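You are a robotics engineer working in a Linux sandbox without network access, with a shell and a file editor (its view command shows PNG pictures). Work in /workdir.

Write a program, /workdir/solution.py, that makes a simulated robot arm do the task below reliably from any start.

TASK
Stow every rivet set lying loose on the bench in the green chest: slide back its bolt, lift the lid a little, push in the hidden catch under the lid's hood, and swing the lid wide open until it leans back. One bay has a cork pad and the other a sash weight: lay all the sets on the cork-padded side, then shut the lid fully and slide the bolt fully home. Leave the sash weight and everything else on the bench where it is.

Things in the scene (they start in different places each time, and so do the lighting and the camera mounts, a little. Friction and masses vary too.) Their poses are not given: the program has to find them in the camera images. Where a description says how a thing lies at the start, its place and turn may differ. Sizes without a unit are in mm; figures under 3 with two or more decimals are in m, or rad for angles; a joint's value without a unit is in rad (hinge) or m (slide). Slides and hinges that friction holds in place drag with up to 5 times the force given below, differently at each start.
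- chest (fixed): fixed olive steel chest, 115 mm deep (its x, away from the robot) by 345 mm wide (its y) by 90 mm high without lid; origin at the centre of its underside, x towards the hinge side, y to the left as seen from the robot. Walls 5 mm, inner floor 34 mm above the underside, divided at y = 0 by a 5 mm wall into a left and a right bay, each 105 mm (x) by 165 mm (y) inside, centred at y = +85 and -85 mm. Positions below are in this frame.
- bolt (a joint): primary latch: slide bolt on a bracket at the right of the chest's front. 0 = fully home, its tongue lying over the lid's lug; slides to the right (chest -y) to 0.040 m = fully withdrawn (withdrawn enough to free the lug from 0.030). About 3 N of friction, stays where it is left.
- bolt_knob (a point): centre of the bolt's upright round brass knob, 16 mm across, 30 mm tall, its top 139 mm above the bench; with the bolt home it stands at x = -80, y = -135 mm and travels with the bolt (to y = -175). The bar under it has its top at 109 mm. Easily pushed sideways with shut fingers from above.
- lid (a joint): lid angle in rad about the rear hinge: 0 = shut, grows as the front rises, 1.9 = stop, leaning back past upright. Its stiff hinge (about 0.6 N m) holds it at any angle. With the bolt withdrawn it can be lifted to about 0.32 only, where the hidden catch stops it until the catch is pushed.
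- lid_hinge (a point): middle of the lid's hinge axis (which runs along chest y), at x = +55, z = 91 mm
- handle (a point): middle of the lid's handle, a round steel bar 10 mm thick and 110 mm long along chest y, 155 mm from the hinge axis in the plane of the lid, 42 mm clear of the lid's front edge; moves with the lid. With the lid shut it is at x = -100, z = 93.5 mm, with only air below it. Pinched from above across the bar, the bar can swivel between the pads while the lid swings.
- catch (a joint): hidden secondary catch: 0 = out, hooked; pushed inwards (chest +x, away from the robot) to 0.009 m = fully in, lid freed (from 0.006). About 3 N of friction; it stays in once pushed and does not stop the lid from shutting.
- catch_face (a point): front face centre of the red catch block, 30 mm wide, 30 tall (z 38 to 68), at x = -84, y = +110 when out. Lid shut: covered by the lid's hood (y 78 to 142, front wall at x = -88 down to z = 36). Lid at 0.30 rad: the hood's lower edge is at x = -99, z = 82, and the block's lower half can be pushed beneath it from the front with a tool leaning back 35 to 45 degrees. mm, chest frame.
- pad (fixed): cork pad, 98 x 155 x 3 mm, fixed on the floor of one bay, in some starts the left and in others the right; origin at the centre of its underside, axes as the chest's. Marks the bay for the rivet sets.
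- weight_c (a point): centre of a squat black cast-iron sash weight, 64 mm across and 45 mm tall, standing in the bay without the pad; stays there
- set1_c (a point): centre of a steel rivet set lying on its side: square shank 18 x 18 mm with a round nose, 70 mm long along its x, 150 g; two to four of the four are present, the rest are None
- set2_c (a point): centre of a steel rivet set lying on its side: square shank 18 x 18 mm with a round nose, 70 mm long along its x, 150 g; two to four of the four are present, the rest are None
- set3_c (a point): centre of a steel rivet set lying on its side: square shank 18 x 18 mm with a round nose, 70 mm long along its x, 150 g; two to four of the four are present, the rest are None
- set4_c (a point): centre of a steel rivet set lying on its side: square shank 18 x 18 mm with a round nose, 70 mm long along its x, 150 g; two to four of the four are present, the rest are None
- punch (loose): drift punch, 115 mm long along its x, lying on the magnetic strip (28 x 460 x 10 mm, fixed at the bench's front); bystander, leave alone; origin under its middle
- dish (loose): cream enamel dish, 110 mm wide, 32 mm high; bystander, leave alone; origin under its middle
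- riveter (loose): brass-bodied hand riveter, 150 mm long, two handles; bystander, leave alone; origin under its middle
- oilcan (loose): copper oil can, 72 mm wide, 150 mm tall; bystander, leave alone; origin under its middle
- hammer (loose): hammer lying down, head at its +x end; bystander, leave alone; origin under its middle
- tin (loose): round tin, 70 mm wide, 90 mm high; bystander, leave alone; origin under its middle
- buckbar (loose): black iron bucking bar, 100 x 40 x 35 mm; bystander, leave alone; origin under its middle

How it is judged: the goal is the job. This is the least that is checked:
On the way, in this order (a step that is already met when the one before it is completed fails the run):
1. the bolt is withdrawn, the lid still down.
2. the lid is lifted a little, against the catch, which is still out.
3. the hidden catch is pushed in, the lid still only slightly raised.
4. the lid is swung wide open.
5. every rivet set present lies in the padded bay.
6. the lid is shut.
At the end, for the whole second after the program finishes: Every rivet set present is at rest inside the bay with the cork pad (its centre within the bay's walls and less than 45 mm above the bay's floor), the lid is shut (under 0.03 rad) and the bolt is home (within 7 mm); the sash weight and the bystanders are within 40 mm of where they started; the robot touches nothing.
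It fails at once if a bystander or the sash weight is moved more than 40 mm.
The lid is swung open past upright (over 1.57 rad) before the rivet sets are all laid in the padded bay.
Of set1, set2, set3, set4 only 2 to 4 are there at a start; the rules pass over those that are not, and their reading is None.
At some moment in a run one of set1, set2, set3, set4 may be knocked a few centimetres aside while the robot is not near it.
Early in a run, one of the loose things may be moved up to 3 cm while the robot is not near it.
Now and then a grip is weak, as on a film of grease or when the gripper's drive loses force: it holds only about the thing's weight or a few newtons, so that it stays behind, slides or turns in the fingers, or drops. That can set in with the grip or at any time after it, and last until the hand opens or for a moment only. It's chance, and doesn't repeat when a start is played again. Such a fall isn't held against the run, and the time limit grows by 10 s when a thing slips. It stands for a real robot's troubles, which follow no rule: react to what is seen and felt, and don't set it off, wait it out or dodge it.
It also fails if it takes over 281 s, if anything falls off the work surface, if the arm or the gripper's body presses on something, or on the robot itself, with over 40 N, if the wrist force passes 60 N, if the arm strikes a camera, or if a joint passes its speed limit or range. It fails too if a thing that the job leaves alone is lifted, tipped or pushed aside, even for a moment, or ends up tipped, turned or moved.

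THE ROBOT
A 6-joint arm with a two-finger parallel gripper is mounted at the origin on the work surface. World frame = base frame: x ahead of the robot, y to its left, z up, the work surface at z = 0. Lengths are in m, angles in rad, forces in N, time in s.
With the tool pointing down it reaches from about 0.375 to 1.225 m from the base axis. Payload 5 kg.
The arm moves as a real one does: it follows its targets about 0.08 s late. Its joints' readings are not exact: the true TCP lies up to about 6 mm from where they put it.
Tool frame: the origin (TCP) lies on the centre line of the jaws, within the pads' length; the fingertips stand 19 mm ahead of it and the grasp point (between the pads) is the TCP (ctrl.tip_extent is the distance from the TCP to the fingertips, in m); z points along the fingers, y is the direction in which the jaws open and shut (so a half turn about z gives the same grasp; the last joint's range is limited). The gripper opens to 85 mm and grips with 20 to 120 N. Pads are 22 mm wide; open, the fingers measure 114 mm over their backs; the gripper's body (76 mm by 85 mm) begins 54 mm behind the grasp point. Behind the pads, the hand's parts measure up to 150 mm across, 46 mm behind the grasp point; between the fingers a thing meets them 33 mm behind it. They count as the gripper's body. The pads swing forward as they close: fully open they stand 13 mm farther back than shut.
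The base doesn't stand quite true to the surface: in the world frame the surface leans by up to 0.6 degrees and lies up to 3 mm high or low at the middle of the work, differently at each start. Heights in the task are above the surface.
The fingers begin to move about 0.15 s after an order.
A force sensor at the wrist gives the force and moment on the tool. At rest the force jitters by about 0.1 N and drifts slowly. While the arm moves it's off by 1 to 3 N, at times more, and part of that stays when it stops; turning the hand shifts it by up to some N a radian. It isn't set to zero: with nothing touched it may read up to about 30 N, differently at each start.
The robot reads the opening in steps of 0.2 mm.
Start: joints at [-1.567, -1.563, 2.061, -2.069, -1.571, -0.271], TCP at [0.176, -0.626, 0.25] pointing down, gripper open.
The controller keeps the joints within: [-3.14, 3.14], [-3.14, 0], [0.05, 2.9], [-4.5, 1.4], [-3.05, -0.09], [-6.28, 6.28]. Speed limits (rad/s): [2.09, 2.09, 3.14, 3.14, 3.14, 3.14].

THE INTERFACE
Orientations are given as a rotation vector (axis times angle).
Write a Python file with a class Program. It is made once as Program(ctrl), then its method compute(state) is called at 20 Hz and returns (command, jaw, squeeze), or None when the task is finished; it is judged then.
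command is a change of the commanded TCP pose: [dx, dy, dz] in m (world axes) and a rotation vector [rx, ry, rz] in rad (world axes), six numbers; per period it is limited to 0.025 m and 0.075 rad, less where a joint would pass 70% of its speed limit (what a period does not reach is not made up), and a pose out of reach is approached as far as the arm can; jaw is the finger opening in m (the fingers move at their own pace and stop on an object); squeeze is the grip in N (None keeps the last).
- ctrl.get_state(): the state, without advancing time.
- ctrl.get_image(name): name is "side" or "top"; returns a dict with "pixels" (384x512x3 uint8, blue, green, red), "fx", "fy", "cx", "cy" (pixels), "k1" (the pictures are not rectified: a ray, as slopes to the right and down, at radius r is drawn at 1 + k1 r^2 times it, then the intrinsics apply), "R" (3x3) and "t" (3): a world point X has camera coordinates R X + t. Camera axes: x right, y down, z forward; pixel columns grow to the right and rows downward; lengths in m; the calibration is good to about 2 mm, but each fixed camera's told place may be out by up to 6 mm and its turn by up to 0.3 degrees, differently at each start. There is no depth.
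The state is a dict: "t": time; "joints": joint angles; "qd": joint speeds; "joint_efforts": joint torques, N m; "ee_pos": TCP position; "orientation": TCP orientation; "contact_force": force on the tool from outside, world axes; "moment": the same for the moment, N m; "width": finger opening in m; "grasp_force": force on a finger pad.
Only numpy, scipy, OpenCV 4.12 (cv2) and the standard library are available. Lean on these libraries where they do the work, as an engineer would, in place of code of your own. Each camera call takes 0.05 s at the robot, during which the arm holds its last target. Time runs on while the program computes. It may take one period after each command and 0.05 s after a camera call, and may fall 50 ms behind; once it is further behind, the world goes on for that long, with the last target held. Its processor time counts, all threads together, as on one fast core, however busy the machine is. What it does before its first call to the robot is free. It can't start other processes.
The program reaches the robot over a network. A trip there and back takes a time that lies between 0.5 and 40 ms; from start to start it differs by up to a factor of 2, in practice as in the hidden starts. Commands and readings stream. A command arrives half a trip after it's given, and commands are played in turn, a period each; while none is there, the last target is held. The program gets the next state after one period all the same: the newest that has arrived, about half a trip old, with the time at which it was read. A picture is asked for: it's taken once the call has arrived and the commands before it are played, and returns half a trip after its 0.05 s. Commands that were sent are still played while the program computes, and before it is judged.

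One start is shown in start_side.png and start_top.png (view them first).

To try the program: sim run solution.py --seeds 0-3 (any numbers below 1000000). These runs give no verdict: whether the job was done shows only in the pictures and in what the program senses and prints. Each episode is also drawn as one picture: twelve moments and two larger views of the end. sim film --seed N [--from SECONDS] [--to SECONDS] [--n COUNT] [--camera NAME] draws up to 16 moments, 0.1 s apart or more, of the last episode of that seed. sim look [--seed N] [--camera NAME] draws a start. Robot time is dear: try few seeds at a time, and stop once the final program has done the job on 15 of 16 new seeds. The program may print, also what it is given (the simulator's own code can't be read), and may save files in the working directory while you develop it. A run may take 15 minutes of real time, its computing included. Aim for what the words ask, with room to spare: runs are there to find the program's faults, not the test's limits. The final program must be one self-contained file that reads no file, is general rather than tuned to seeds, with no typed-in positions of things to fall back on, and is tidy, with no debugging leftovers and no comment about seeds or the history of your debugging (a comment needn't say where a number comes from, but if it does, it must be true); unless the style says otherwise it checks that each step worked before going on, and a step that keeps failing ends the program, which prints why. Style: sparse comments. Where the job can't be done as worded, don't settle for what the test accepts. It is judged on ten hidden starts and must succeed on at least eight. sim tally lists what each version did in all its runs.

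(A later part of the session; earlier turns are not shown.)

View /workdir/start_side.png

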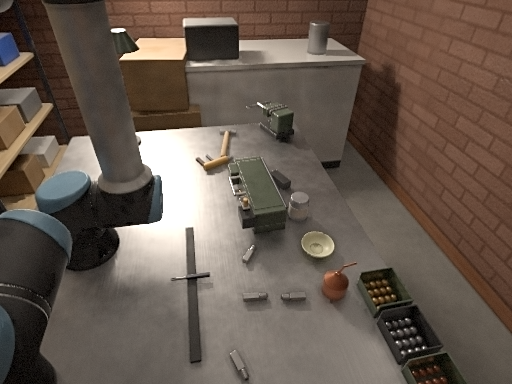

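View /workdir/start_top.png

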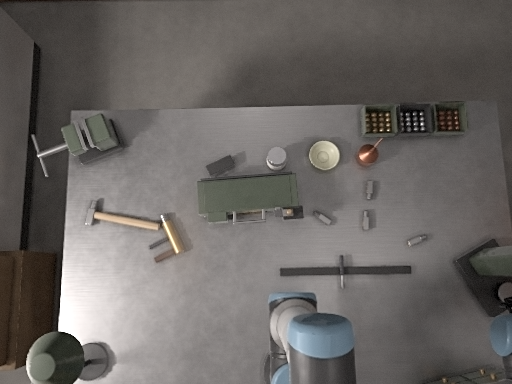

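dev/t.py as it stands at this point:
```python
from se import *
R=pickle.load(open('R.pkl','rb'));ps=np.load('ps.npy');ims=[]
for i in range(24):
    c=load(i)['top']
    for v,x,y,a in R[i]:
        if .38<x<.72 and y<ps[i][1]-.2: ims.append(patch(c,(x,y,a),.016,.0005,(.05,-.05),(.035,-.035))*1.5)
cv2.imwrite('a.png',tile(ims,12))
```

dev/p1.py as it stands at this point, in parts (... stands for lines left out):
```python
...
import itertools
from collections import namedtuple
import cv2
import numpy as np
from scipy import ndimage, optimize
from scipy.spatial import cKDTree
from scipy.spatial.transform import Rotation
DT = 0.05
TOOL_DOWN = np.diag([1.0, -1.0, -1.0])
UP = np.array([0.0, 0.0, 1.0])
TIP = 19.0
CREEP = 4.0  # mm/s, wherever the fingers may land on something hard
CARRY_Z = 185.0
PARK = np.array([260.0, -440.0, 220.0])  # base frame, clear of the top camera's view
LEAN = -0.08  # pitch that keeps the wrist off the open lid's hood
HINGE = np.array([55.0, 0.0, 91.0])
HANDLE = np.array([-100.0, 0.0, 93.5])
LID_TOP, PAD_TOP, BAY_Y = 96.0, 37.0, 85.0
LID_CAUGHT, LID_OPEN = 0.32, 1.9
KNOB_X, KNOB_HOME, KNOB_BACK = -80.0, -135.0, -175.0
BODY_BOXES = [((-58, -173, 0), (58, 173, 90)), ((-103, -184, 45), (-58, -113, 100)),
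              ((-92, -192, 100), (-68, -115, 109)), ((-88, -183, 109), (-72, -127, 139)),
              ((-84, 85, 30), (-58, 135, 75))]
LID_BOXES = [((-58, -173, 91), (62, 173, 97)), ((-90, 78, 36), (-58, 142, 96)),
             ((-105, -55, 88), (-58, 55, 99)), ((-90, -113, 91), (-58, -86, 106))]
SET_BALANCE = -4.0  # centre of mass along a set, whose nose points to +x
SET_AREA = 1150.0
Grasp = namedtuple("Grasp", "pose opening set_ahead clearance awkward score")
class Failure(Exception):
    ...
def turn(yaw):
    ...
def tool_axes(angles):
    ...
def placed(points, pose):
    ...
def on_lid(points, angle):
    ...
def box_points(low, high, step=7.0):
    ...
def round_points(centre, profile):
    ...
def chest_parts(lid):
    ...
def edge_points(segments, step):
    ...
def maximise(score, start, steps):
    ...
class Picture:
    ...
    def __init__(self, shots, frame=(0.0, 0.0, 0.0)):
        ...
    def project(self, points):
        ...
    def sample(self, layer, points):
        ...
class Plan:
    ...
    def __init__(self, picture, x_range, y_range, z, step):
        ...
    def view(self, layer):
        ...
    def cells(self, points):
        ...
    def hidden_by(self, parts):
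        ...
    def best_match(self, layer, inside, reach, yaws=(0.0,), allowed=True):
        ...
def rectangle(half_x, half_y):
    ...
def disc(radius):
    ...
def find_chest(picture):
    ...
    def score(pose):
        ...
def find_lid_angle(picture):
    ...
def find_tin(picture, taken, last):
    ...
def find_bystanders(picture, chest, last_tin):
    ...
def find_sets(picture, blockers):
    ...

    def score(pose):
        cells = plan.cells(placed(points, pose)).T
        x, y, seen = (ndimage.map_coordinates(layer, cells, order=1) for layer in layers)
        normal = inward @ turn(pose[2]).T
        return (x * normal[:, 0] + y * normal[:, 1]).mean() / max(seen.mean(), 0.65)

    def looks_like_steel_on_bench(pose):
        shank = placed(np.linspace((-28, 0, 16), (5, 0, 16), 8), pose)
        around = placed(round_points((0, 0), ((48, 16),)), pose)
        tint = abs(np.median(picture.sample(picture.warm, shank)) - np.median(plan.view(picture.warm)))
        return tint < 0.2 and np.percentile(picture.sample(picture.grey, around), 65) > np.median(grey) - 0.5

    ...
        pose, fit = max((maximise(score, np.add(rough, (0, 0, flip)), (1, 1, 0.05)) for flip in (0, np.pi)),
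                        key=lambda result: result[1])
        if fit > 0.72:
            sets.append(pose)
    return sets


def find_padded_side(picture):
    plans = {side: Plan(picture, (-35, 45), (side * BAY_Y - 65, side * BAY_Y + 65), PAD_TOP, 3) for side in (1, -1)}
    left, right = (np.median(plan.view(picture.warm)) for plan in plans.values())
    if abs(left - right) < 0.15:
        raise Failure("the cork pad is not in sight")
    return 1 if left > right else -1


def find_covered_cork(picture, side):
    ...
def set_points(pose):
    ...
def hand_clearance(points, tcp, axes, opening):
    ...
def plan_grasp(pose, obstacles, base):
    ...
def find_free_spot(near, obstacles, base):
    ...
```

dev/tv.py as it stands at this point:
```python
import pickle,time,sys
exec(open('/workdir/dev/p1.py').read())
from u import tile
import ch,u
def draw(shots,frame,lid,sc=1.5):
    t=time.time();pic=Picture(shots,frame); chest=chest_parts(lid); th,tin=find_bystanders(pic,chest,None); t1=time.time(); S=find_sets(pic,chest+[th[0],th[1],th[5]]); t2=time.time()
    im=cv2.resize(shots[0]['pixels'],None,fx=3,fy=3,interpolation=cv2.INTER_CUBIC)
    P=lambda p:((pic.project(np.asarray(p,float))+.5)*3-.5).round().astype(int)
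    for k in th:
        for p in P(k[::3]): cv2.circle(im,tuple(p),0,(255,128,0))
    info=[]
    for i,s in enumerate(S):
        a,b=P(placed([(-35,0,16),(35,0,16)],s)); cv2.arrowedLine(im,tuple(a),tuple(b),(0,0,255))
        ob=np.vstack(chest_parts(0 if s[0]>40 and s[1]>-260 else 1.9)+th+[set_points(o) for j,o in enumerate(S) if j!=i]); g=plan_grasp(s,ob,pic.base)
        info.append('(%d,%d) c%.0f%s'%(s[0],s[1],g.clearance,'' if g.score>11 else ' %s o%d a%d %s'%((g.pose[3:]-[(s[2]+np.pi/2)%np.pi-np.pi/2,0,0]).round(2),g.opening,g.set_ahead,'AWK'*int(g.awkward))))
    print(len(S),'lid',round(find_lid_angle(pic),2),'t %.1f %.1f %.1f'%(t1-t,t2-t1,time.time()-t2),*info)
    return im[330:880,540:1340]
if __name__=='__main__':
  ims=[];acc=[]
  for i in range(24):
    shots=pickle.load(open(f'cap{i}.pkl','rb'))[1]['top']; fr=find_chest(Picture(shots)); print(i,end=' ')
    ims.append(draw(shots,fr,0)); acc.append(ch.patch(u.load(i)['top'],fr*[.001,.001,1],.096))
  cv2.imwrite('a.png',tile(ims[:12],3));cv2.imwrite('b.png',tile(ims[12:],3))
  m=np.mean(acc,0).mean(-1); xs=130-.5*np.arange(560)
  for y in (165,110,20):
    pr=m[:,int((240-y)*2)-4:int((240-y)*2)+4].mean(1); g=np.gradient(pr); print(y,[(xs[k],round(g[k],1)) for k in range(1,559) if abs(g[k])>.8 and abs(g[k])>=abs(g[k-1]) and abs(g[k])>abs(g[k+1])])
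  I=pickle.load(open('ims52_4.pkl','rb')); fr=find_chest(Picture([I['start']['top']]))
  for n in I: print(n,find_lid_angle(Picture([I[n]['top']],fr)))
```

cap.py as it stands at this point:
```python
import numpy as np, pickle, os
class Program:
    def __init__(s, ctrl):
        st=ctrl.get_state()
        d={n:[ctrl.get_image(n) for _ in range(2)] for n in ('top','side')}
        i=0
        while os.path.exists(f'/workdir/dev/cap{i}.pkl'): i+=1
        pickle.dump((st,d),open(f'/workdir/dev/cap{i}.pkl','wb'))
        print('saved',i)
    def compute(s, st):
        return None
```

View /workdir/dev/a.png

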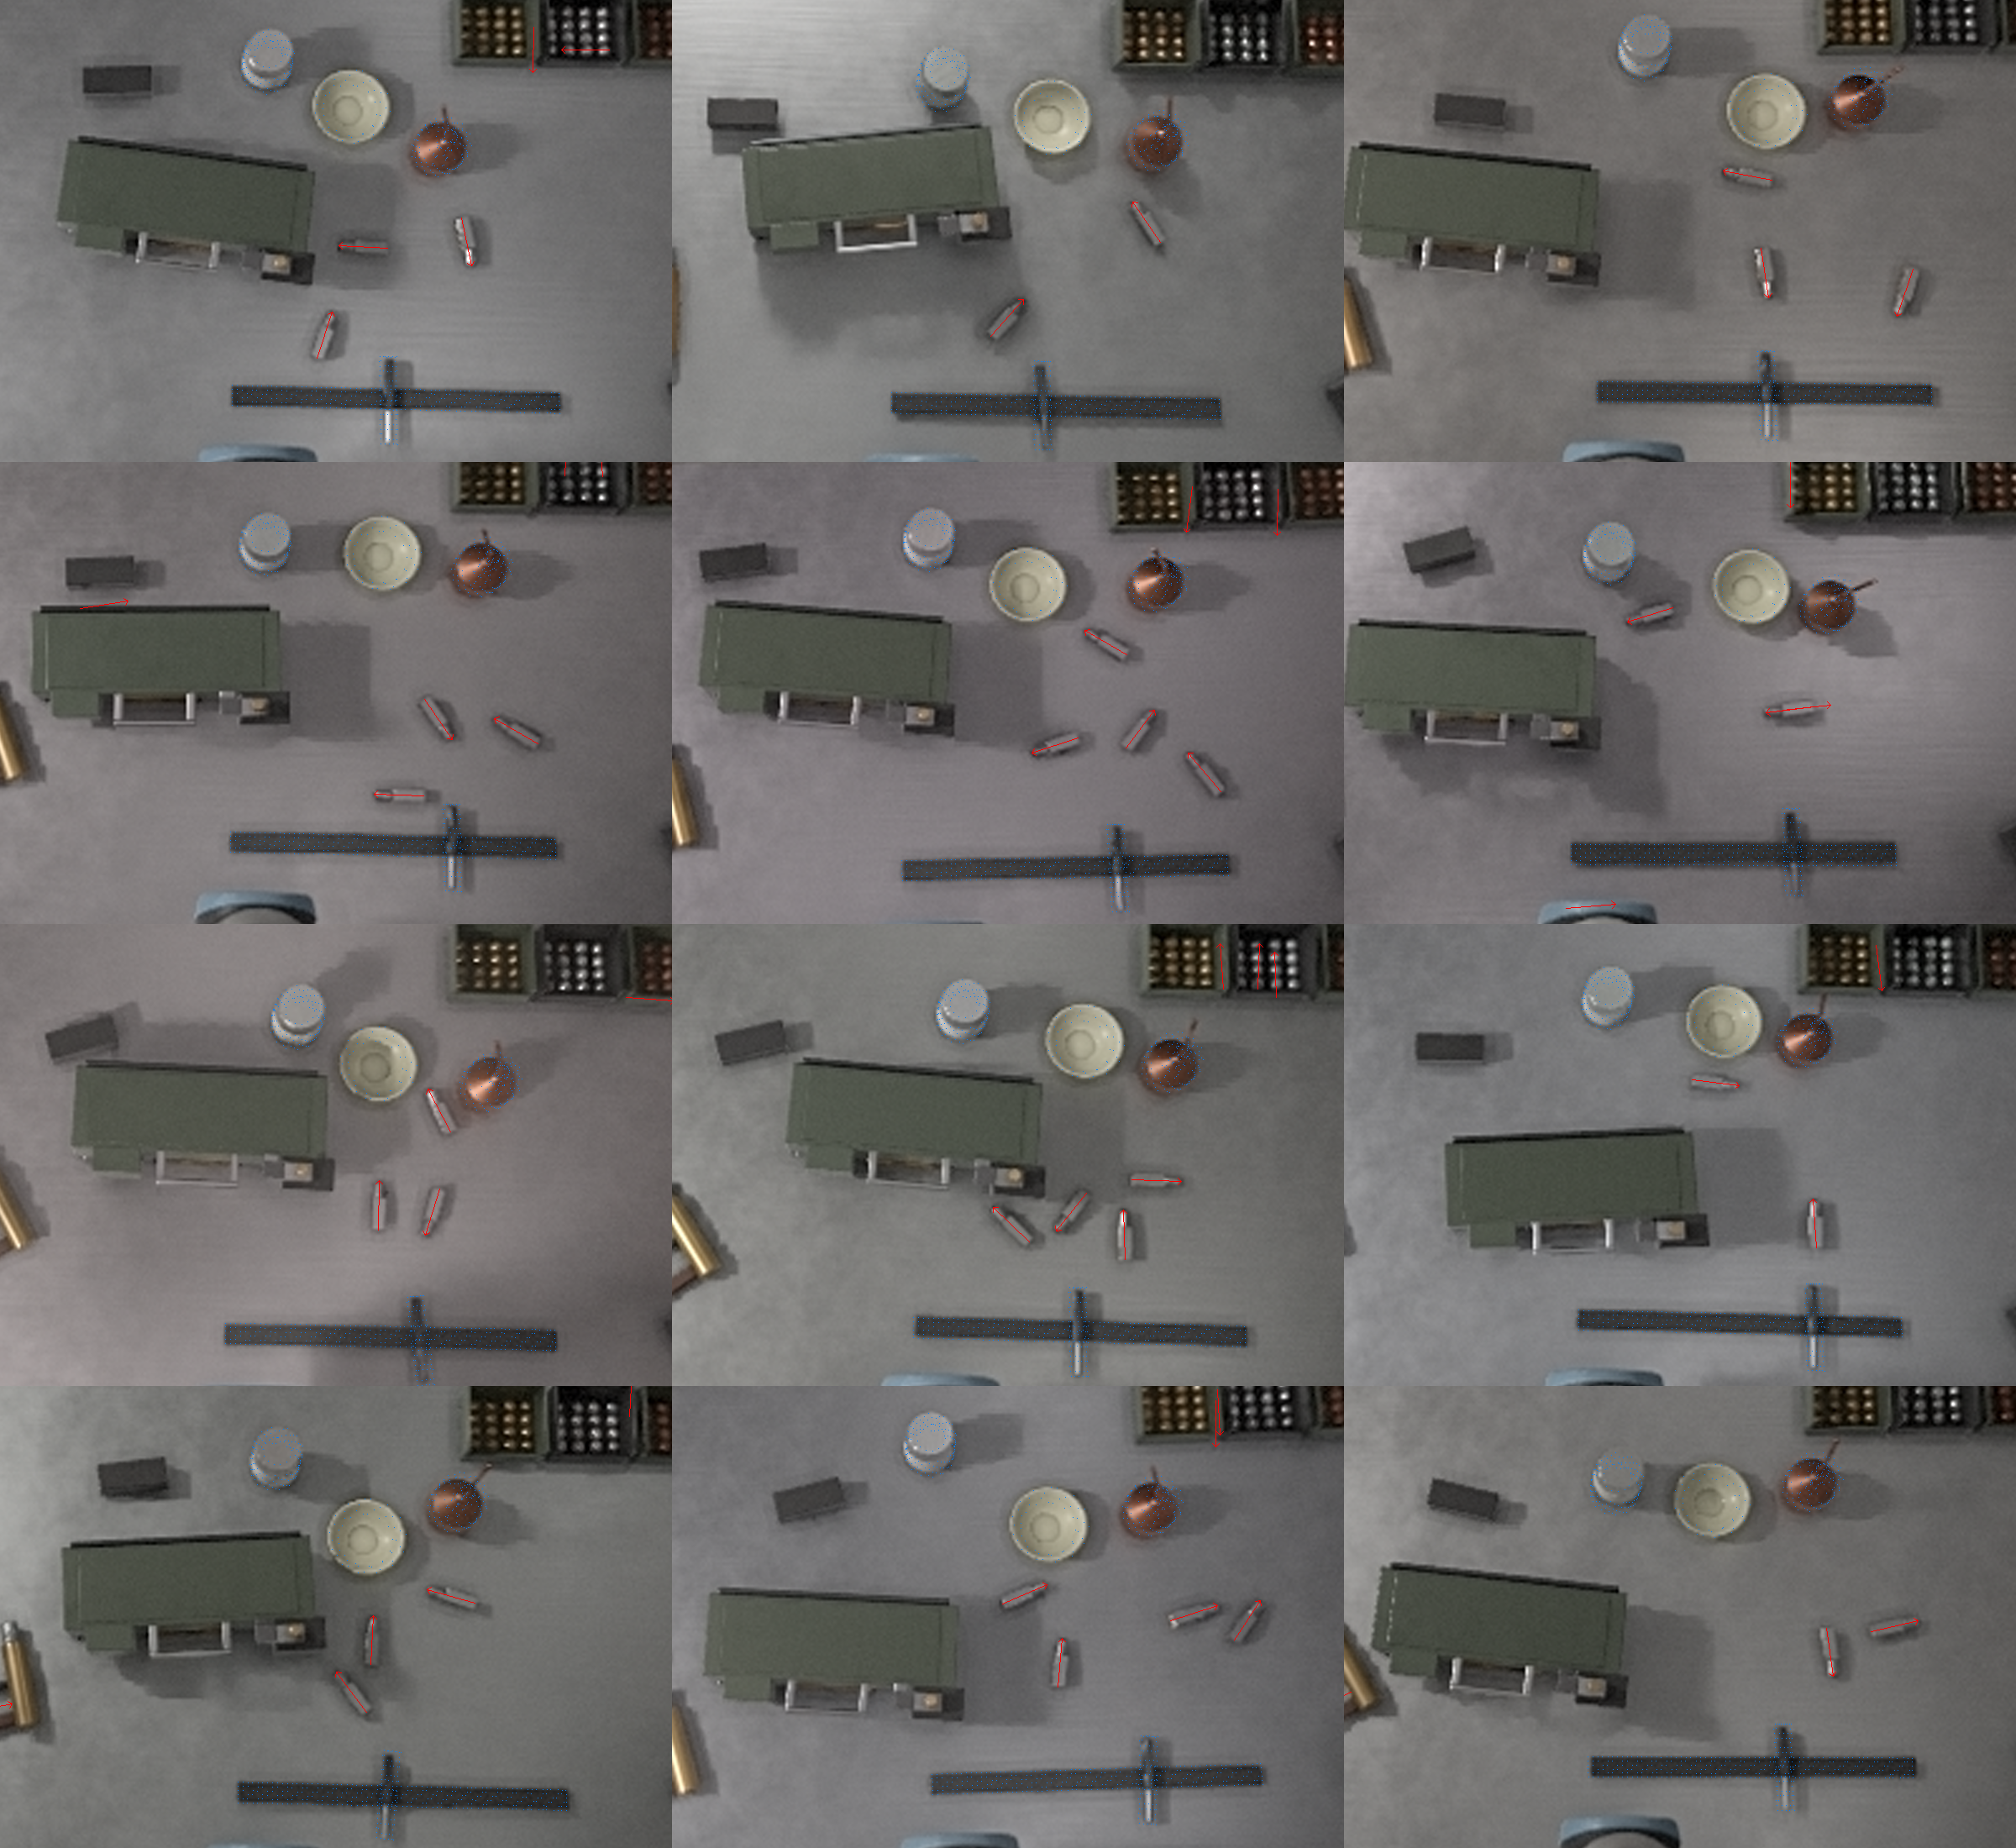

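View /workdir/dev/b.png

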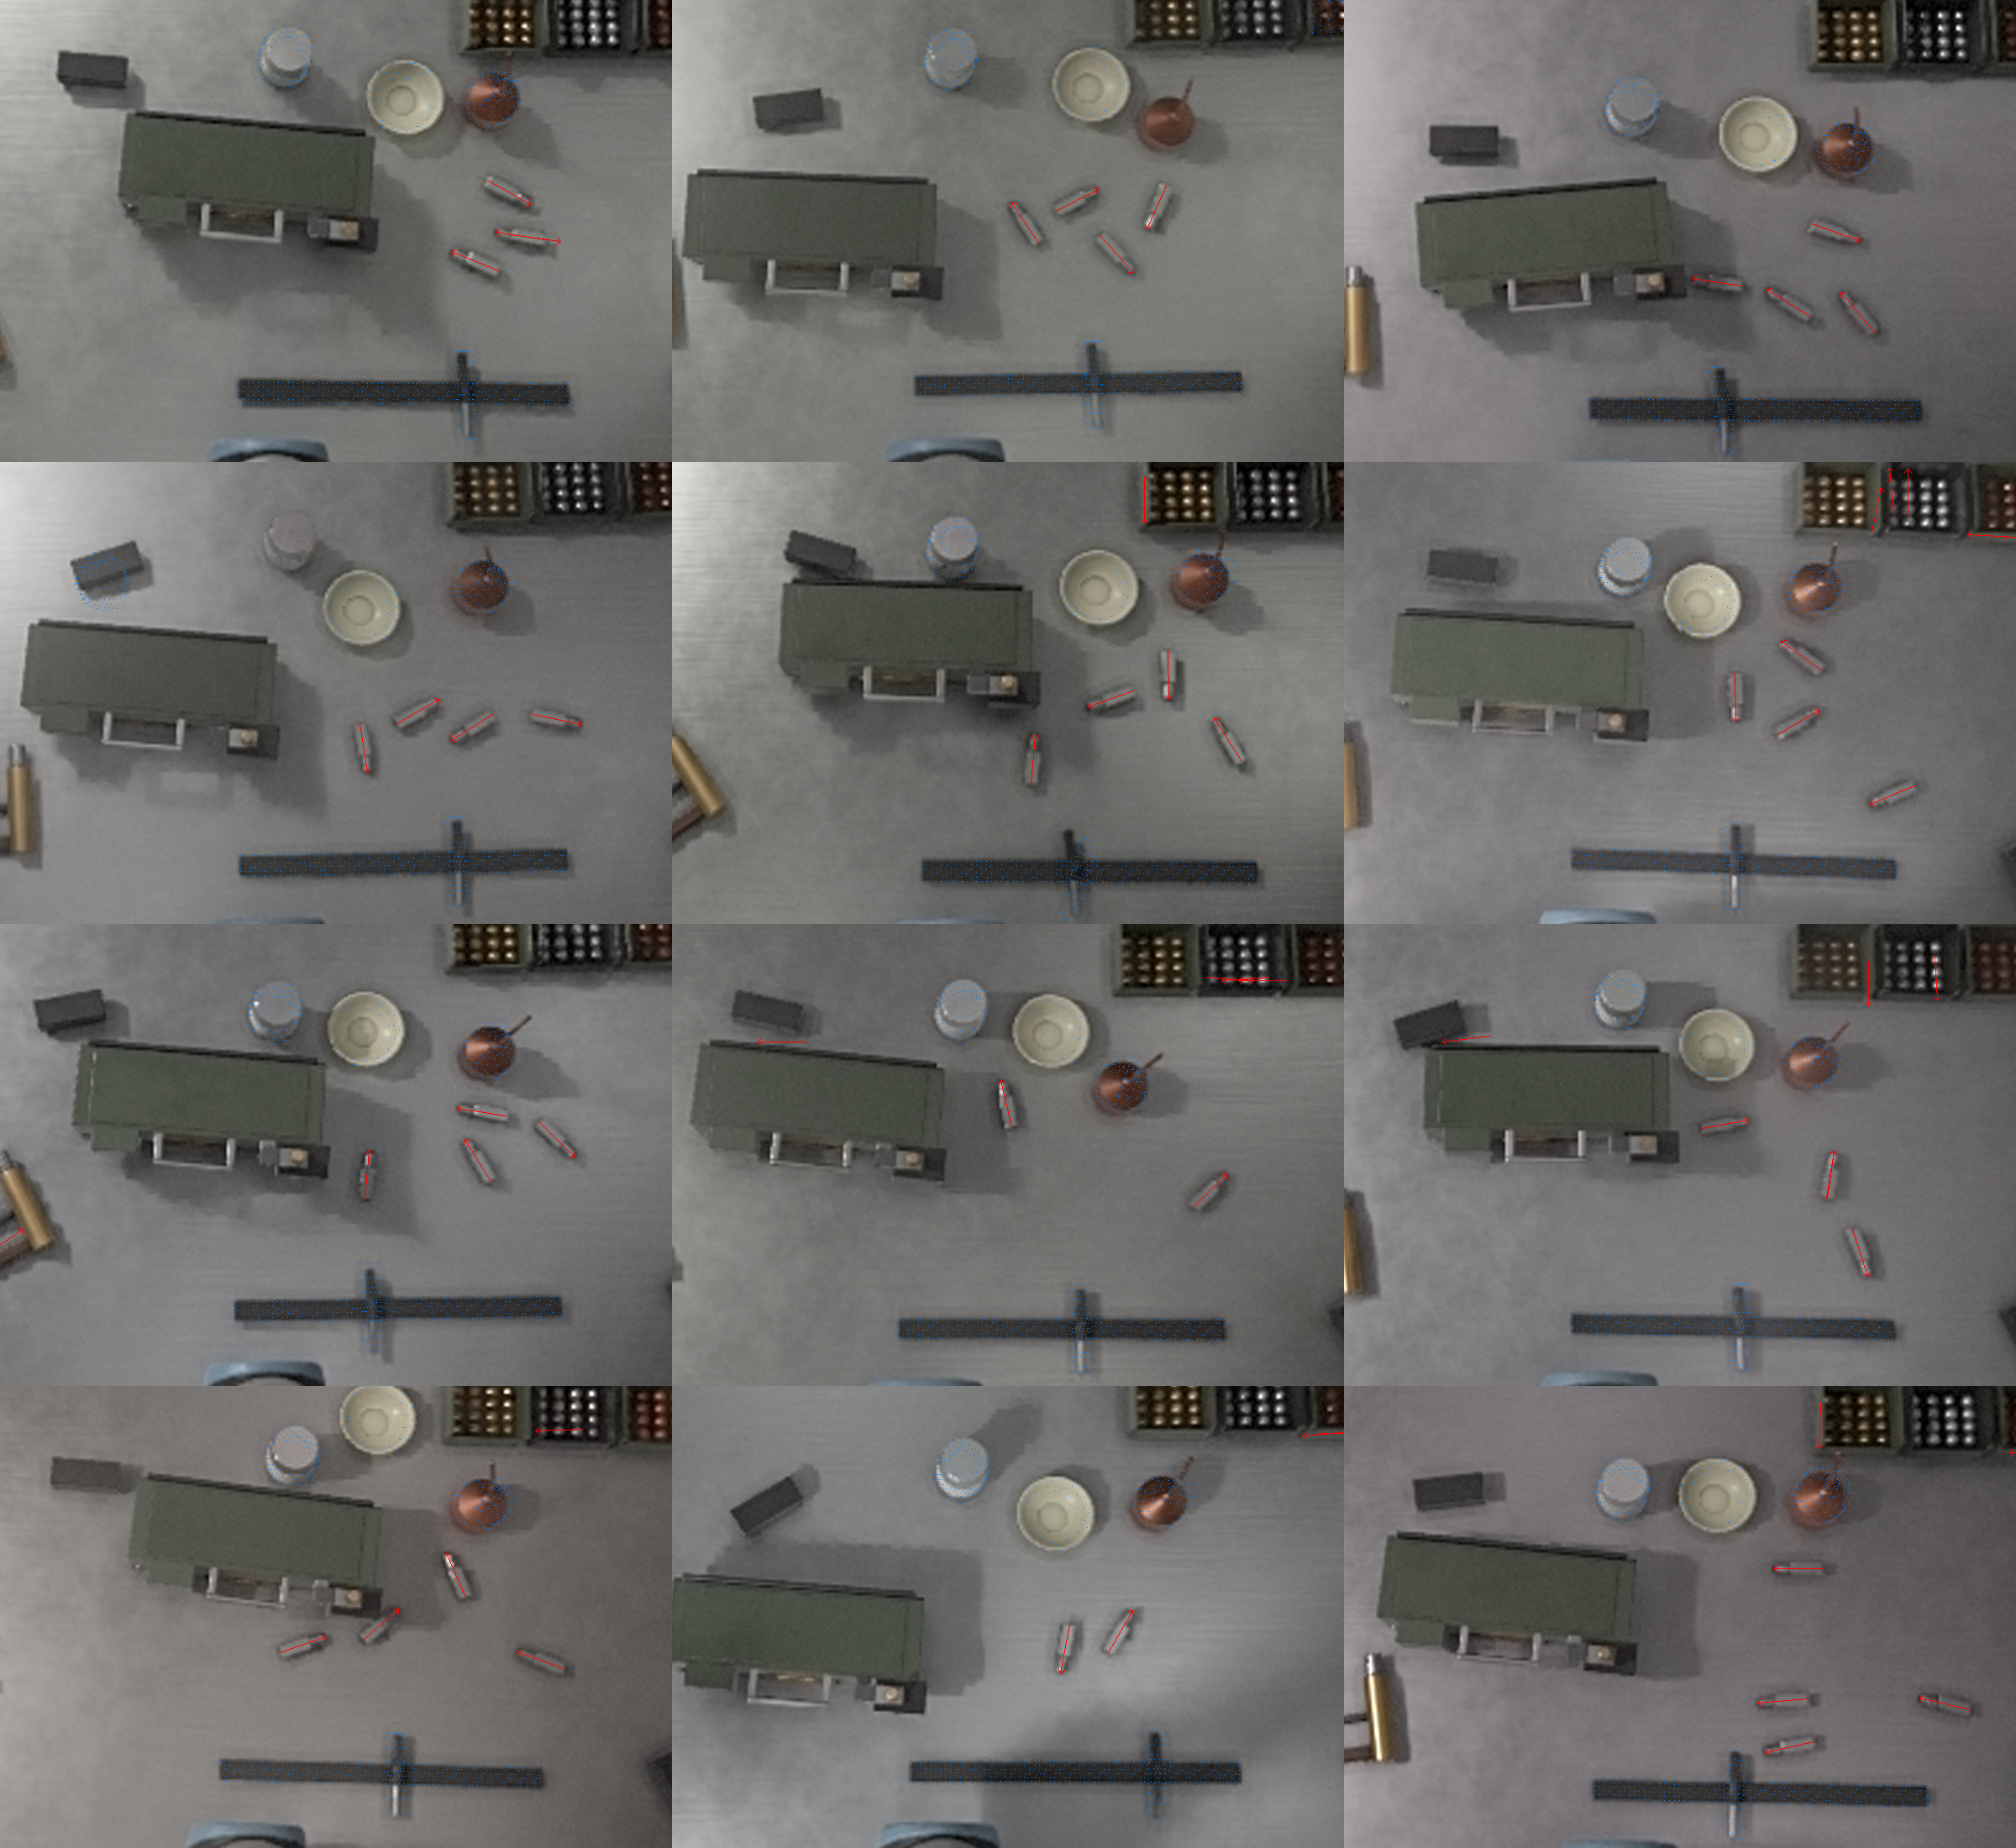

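```bash
cd /workdir/dev; python3 - <<'E'
s=open('p1.py').read()
a=s.index("    def looks_like_steel_on_bench"); b=s.index("def find_padded_side")
s=s[:a]+'''    level, warm = np.median(grey), plan.view(picture.warm)
    tint = abs(warm - np.median(warm))
    bare = (abs(grey - level) < 0.6) & (tint < 0.2) & (cv2.blur(np.hypot(gx, gy), (5, 5)) < 0.035)
    shank = np.linspace((-28, 0, 0), (5, 0, 0), 8)
    around = round_points((0, 0), ((1, 0),)) * (55, 32, 0)

    def on_bench(pose):
        steel = np.median(ndimage.map_coordinates(tint, plan.cells(placed(shank, pose)).T, order=0))
        clear, seen = (ndimage.map_coordinates(m, plan.cells(placed(around, pose)).T, order=0) for m in (bare, visible))
        return steel,(clear & seen).sum()/max(seen.sum(),1),seen.mean()

    best, best_yaw, found = np.max(scores, 0), yaws[np.argmax(scores, 0)], []
    for cell in map(tuple, np.argwhere((best == ndimage.maximum_filter(best, 9)) & (best > 0.5))):
        rough = np.r_[plan.points[cell][:2], best_yaw[cell]]
        f=on_bench(rough)
        if f[0]<.2 and f[1]>.25:
            found += [maximise(score, rough + (0, 0, flip), (1, 1, 0.05)) for flip in (0, np.pi)]
    sets = []
    for pose, fit in sorted(found, key=lambda result: -result[1]):
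        if fit > 0.6 and all(cKDTree(set_points(other)).query(placed(shank, pose))[0].min() > 6 for other in sets):
            sets.append(pose)
            if DBG is not None: DBG.append((*pose[:2],fit,*on_bench(pose)))
    return sets


'''+s[b:]
open('p1.py','w').write(s)
E
cat > t.py <<'E'
import pickle
exec(open('/workdir/dev/p1.py').read())
np.set_printoptions(suppress=True,linewidth=200)
for i in range(24):
    DBG=[];shots=pickle.load(open(f'cap{i}.pkl','rb'))[1]['top']; fr=find_chest(Picture(shots));pic=Picture(shots,fr); chest=chest_parts(0); th,tin=find_bystanders(pic,chest,None); S=find_sets(pic,chest+[th[0],th[1],th[5]])
    print(i,[placed(t.mean(0),fr)[:2].round().tolist() for t in (th[0],th[1],th[3])])
    for d in DBG: print('     ',placed((*d[:2],0),fr)[:2].round(),np.round(d[2:],2))
E
OMP_NUM_THREADS=1 python3 t.py
```

```text
0 [[746.0, -143.0], [685.0, -269.0], [805.0, -19.0]]
      [ 542. -158.] [0.92 0.01 1.   1.  ]
      [ 416. -102.] [0.9  0.   0.75 1.  ]
      [ 551. -306.] [0.89 0.02 0.82 1.  ]
      [ 838. -413.] [0.77 0.1  0.46 0.6 ]
1 [[734.0, -189.0], [701.0, -337.0], [781.0, -28.0]]
      [ 587. -323.] [0.94 0.   0.82 1.  ]
      [ 447. -122.] [0.91 0.   0.9  1.  ]
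      [ 818. -608.] [0.69 0.08 0.35 1.  ]
      [ 865. -291.] [0.68 0.13 0.38 1.  ]
      [ 404. -662.] [0.61 0.02 0.5  1.  ]
2 [[729.0, -216.0], [746.0, -344.0], [817.0, -40.0]]
      [ 471. -398.] [0.9  0.01 0.88 1.  ]
      [ 638. -185.] [0.89 0.   0.92 1.  ]
      [ 498. -205.] [0.86 0.02 0.75 1.  ]
      [ 794. -364.] [0.67 0.01 0.45 0.72]
      [681. 209.] [0.66 0.01 0.33 0.6 ]
      [ 855. -439.] [0.61 0.02 0.33 0.52]
3 [[746.0, -192.0], [726.0, -333.0], [752.0, -19.0]]
      [ 506. -270.] [0.94 0.   0.95 1.  ]
      [ 491. -380.] [0.93 0.   0.92 1.  ]
      [ 398. -213.] [0.86 0.   0.85 1.  ]
      [ 833. -539.] [0.66 0.01 0.32 1.  ]
      [ 379. -630.] [0.65 0.01 0.46 0.65]
      [ 833. -411.] [0.63 0.06 0.32 1.  ]
      [ 328. -314.] [0.62 0.   0.38 0.8 ]
      [ 889. -308.] [0.61 0.08 0.42 0.6 ]
4 [[730.0, -164.0], [725.0, -350.0], [793.0, -20.0]]
      [ 450. -400.] [0.95 0.   0.88 1.  ]
      [ 494. -191.] [0.94 0.   0.92 1.  ]
      [ 642. -273.] [0.93 0.   0.75 1.  ]
      [ 514. -314.] [0.89 0.   0.72 1.  ]
      [ 839. -409.] [0.78 0.09 0.36 0.62]
      [ 830. -537.] [0.73 0.02 0.48 0.57]
      [ 844. -459.] [0.7  0.03 0.32 0.55]
      [725. 254.] [0.65 0.   0.43 0.57]
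      [508. 372.] [0.63 0.04 0.52 1.  ]
5 [[710.0, -236.0], [679.0, -345.0], [754.0, -28.0]]
      [671. -88.] [0.95 0.   0.88 1.  ]
      [ 530. -286.] [0.85 0.   0.8  1.  ]
      [ 867. -301.] [0.74 0.07 0.39 0.57]
      [ 783. -496.] [0.6 0.  0.5 1. ]
6 [[717.0, -188.0], [691.0, -346.0], [776.0, -69.0]]
      [ 506. -265.] [0.92 0.01 0.9  1.  ]
      [ 514. -189.] [0.92 0.01 0.95 1.  ]
      [ 653. -277.] [0.91 0.01 0.82 1.  ]
      [ 861. -544.] [0.83 0.   0.32 0.62]
      [ 856. -465.] [0.72 0.01 0.26 0.68]
      [ 856. -440.] [0.65 0.05 0.3  0.68]
      [723. 199.] [0.63 0.01 0.65 0.65]
      [ 875. -668.] [0.62 0.12 0.52 0.52]
7 [[744.0, -209.0], [715.0, -330.0], [779.0, -30.0]]
      [ 478. -104.] [0.95 0.   0.79 0.82]
      [ 468. -262.] [0.94 0.01 0.72 1.  ]
      [ 499. -189.] [0.92 0.   0.8  1.  ]
      [ 547. -309.] [0.91 0.01 1.   1.  ]
      [ 385. -695.] [0.73 0.01 0.38 0.72]
      [ 857. -488.] [0.73 0.03 0.3  0.57]
      [ 826. -598.] [0.72 0.03 0.4  1.  ]
      [ 873. -302.] [0.67 0.09 0.36 0.55]
      [ 856. -512.] [0.64 0.02 0.35 0.57]
      [716. 186.] [0.64 0.   0.62 0.72]
8 [[767.0, -182.0], [741.0, -301.0], [790.0, -8.0]]
      [ 676. -171.] [0.91 0.   1.   1.  ]
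      [ 473. -311.] [0.91 0.01 0.8  1.  ]
      [ 839. -413.] [0.71 0.12 0.3  1.  ]
      [ 305. -724.] [0.71 0.07 0.47 0.38]
      [ 372. -665.] [0.63 0.04 0.22 1.  ]
      [ 790. -366.] [0.62 0.   0.53 0.75]
      [ 911. -307.] [0.6  0.02 0.36 0.55]
9 [[700.0, -149.0], [750.0, -278.0], [808.0, -15.0]]
      [ 477. -126.] [0.94 0.   0.78 1.  ]
      [ 552. -156.] [0.93 0.01 0.82 1.  ]
      [ 617. -270.] [0.87 0.   0.85 1.  ]
      [255.  14.] [0.65 0.19 0.82 0.55]
      [ 870. -299.] [0.62 0.06 0.38 0.85]
      [392. 398.] [0.61 0.01 0.57 0.57]
10 [[688.0, -152.0], [709.0, -298.0], [807.0, 16.0]]
      [ 542. -424.] [0.93 0.01 0.82 1.  ]
      [ 490. -157.] [0.93 0.01 0.8  1.  ]
      [ 590. -112.] [0.93 0.   1.   1.  ]
      [ 555. -350.] [0.9 0.  1.  1. ]
      [ 834. -404.] [0.81 0.14 0.43 0.7 ]
11 [[705.0, -152.0], [731.0, -297.0], [725.0, -12.0]]
      [ 523. -411.] [0.93 0.   0.95 1.  ]
      [ 485. -317.] [0.91 0.01 0.82 1.  ]
      [403. 418.] [0.73 0.   0.32 1.  ]
      [ 837. -413.] [0.72 0.08 0.32 0.62]
      [478. 334.] [0.72 0.   0.29 0.7 ]
      [ 827. -540.] [0.7  0.01 0.46 0.6 ]
      [ 858. -305.] [0.64 0.08 0.32 0.55]
      [ 347. -143.] [0.62 0.   0.5  1.  ]
12 [[745.0, -203.0], [747.0, -326.0], [797.0, -24.0]]
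      [ 513. -297.] [0.93 0.   0.9  1.  ]
      [ 612. -349.] [0.92 0.01 0.9  1.  ]
      [ 549. -363.] [0.89 0.   0.72 1.  ]
      [ 862. -296.] [0.71 0.07 0.39 0.57]
      [ 860. -536.] [0.71 0.01 0.11 0.48]
      [ 576. -359.] [0.61 0.   0.5  1.  ]
13 [[767.0, -231.0], [870.0, -591.0], [800.0, -24.0]]
      [ 567. -128.] [0.94 0.   0.95 1.  ]
      [ 519. -257.] [0.91 0.   1.   1.  ]
      [ 599. -204.] [0.91 0.01 1.   1.  ]
      [ 586. -318.] [0.91 0.01 0.85 1.  ]
      [525. 365.] [0.71 0.01 0.31 0.65]
      [ 872. -296.] [0.7  0.02 0.39 0.57]
      [453. 447.] [0.61 0.   0.38 1.  ]
      [391. 438.] [0.61 0.   0.65 1.  ]
14 [[717.0, -207.0], [698.0, -332.0], [753.0, -23.0]]
      [ 507. -145.] [0.93 0.   0.81 0.78]
      [ 479. -245.] [0.92 0.   0.82 1.  ]
      [ 467. -342.] [0.92 0.01 0.98 1.  ]
      [ 580. -315.] [0.92 0.   1.   1.  ]
      [ 873. -296.] [0.66 0.08 0.4  1.  ]
      [ 919. -295.] [0.63 0.01 0.41 0.55]
15 [[692.0, -159.0], [718.0, -331.0], [736.0, 216.0]]
      [ 541. -231.] [0.92 0.   0.85 1.  ]
      [ 524. -426.] [0.91 0.   1.   1.  ]
      [ 490. -151.] [0.91 0.   1.   1.  ]
      [ 516. -306.] [0.88 0.   0.95 1.  ]
      [ 861. -299.] [0.64 0.03 0.39 0.57]
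16 [[724.0, -234.0], [740.0, -385.0], [778.0, -24.0]]
      [ 481. -135.] [0.92 0.   0.82 1.  ]
      [ 567. -248.] [0.9 0.  0.8 1. ]
      [ 601. -331.] [0.88 0.01 0.85 1.  ]
      [ 508. -409.] [0.87 0.   0.82 1.  ]
      [ 863. -309.] [0.78 0.04 0.37 0.68]
      [ 787. -383.] [0.66 0.05 0.34 0.72]
      [747. 172.] [0.65 0.   0.55 0.55]
      [750. -14.] [0.63 0.03 0.52 0.62]
      [ 294. -399.] [0.62 0.   0.6  1.  ]
17 [[696.0, -148.0], [721.0, -311.0], [735.0, -33.0]]
      [ 424. -421.] [0.92 0.   1.   1.  ]
      [ 623. -294.] [0.92 0.01 0.98 1.  ]
      [ 525. -289.] [0.89 0.   1.   1.  ]
      [ 559. -198.] [0.88 0.01 0.85 1.  ]
      [ 809. -616.] [0.82 0.04 0.48 1.  ]
      [ 844. -431.] [0.73 0.04 0.26 0.78]
      [ 846. -409.] [0.73 0.1  0.23 0.75]
      [ 820. -527.] [0.7  0.01 0.42 1.  ]
      [397. 416.] [0.64 0.   0.35 0.65]
      [ 841. -506.] [0.63 0.01 0.29 0.78]
18 [[728.0, -166.0], [692.0, -341.0], [751.0, -33.0]]
      [ 538. -320.] [0.93 0.   0.92 1.  ]
      [ 608. -330.] [0.9  0.   0.85 1.  ]
      [ 566. -434.] [0.87 0.   1.   1.  ]
      [ 520. -161.] [0.8  0.01 1.   1.  ]
      [707. -30.] [0.72 0.   0.54 0.6 ]
      [725. 211.] [0.69 0.   0.35 0.65]
      [ 862. -298.] [0.68 0.04 0.36 0.55]
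19 [[765.0, -190.0], [683.0, -287.0], [789.0, -56.0]]
      [ 660. -122.] [0.94 0.   0.82 1.  ]
      [ 534. -411.] [0.9 0.  1.  1. ]
      [752. 205.] [0.76 0.01 0.3  0.57]
      [ 859. -408.] [0.68 0.07 0.38 0.52]
      [ 862. -356.] [0.68 0.36 0.38 0.52]
      [816. -36.] [0.61 0.02 0.8  1.  ]
20 [[741.0, -185.0], [715.0, -324.0], [796.0, -39.0]]
      [ 623. -199.] [0.92 0.01 1.   1.  ]
      [ 439. -391.] [0.91 0.   0.8  1.  ]
      [ 552. -352.] [0.89 0.01 0.98 1.  ]
      [743. 186.] [0.77 0.01 0.43 0.57]
      [ 844. -418.] [0.75 0.09 0.35 1.  ]
      [741. -43.] [0.65 0.   0.38 0.52]
21 [[858.0, -188.0], [734.0, -338.0], [790.0, -57.0]]
      [ 629. -303.] [0.95 0.01 0.9  1.  ]
      [ 507. -424.] [0.93 0.   0.9  1.  ]
      [520. -80.] [0.9  0.01 0.95 1.  ]
      [ 553. -193.] [0.78 0.   0.91 0.8 ]
      [752. -93.] [0.67 0.01 0.33 0.6 ]
      [ 851. -405.] [0.66 0.04 0.48 0.57]
      [ 834. -606.] [0.63 0.12 0.65 0.57]
      [ 310. -741.] [0.62 0.03 0.57 0.57]
      [754. -15.] [0.61 0.01 0.48 0.52]
      [ 863. -276.] [0.6  0.   0.47 0.48]
22 [[694.0, -182.0], [712.0, -334.0], [749.0, -46.0]]
      [ 500. -191.] [0.92 0.   0.92 1.  ]
      [ 524. -270.] [0.91 0.   1.   1.  ]
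      [ 816. -604.] [0.85 0.04 0.33 0.6 ]
      [ 864. -491.] [0.76 0.01 0.21 0.48]
      [ 863. -514.] [0.74 0.   0.26 0.48]
      [ 856. -302.] [0.67 0.09 0.48 0.62]
      [ 833. -539.] [0.64 0.01 0.58 0.65]
      [ 840. -463.] [0.6  0.01 0.46 0.65]
23 [[748.0, -154.0], [746.0, -301.0], [749.0, -15.0]]
      [ 644. -268.] [0.9  0.02 0.9  1.  ]
      [ 454. -240.] [0.89 0.   0.85 1.  ]
      [ 452. -464.] [0.87 0.   0.95 1.  ]
      [ 390. -248.] [0.87 0.01 0.75 1.  ]
      [ 816. -632.] [0.8  0.04 0.6  0.5 ]
      [ 857. -307.] [0.75 0.04 0.52 0.57]
      [699. 266.] [0.63 0.01 0.62 0.6 ]
      [ 364. -234.] [0.61 0.   0.36 0.82]
```

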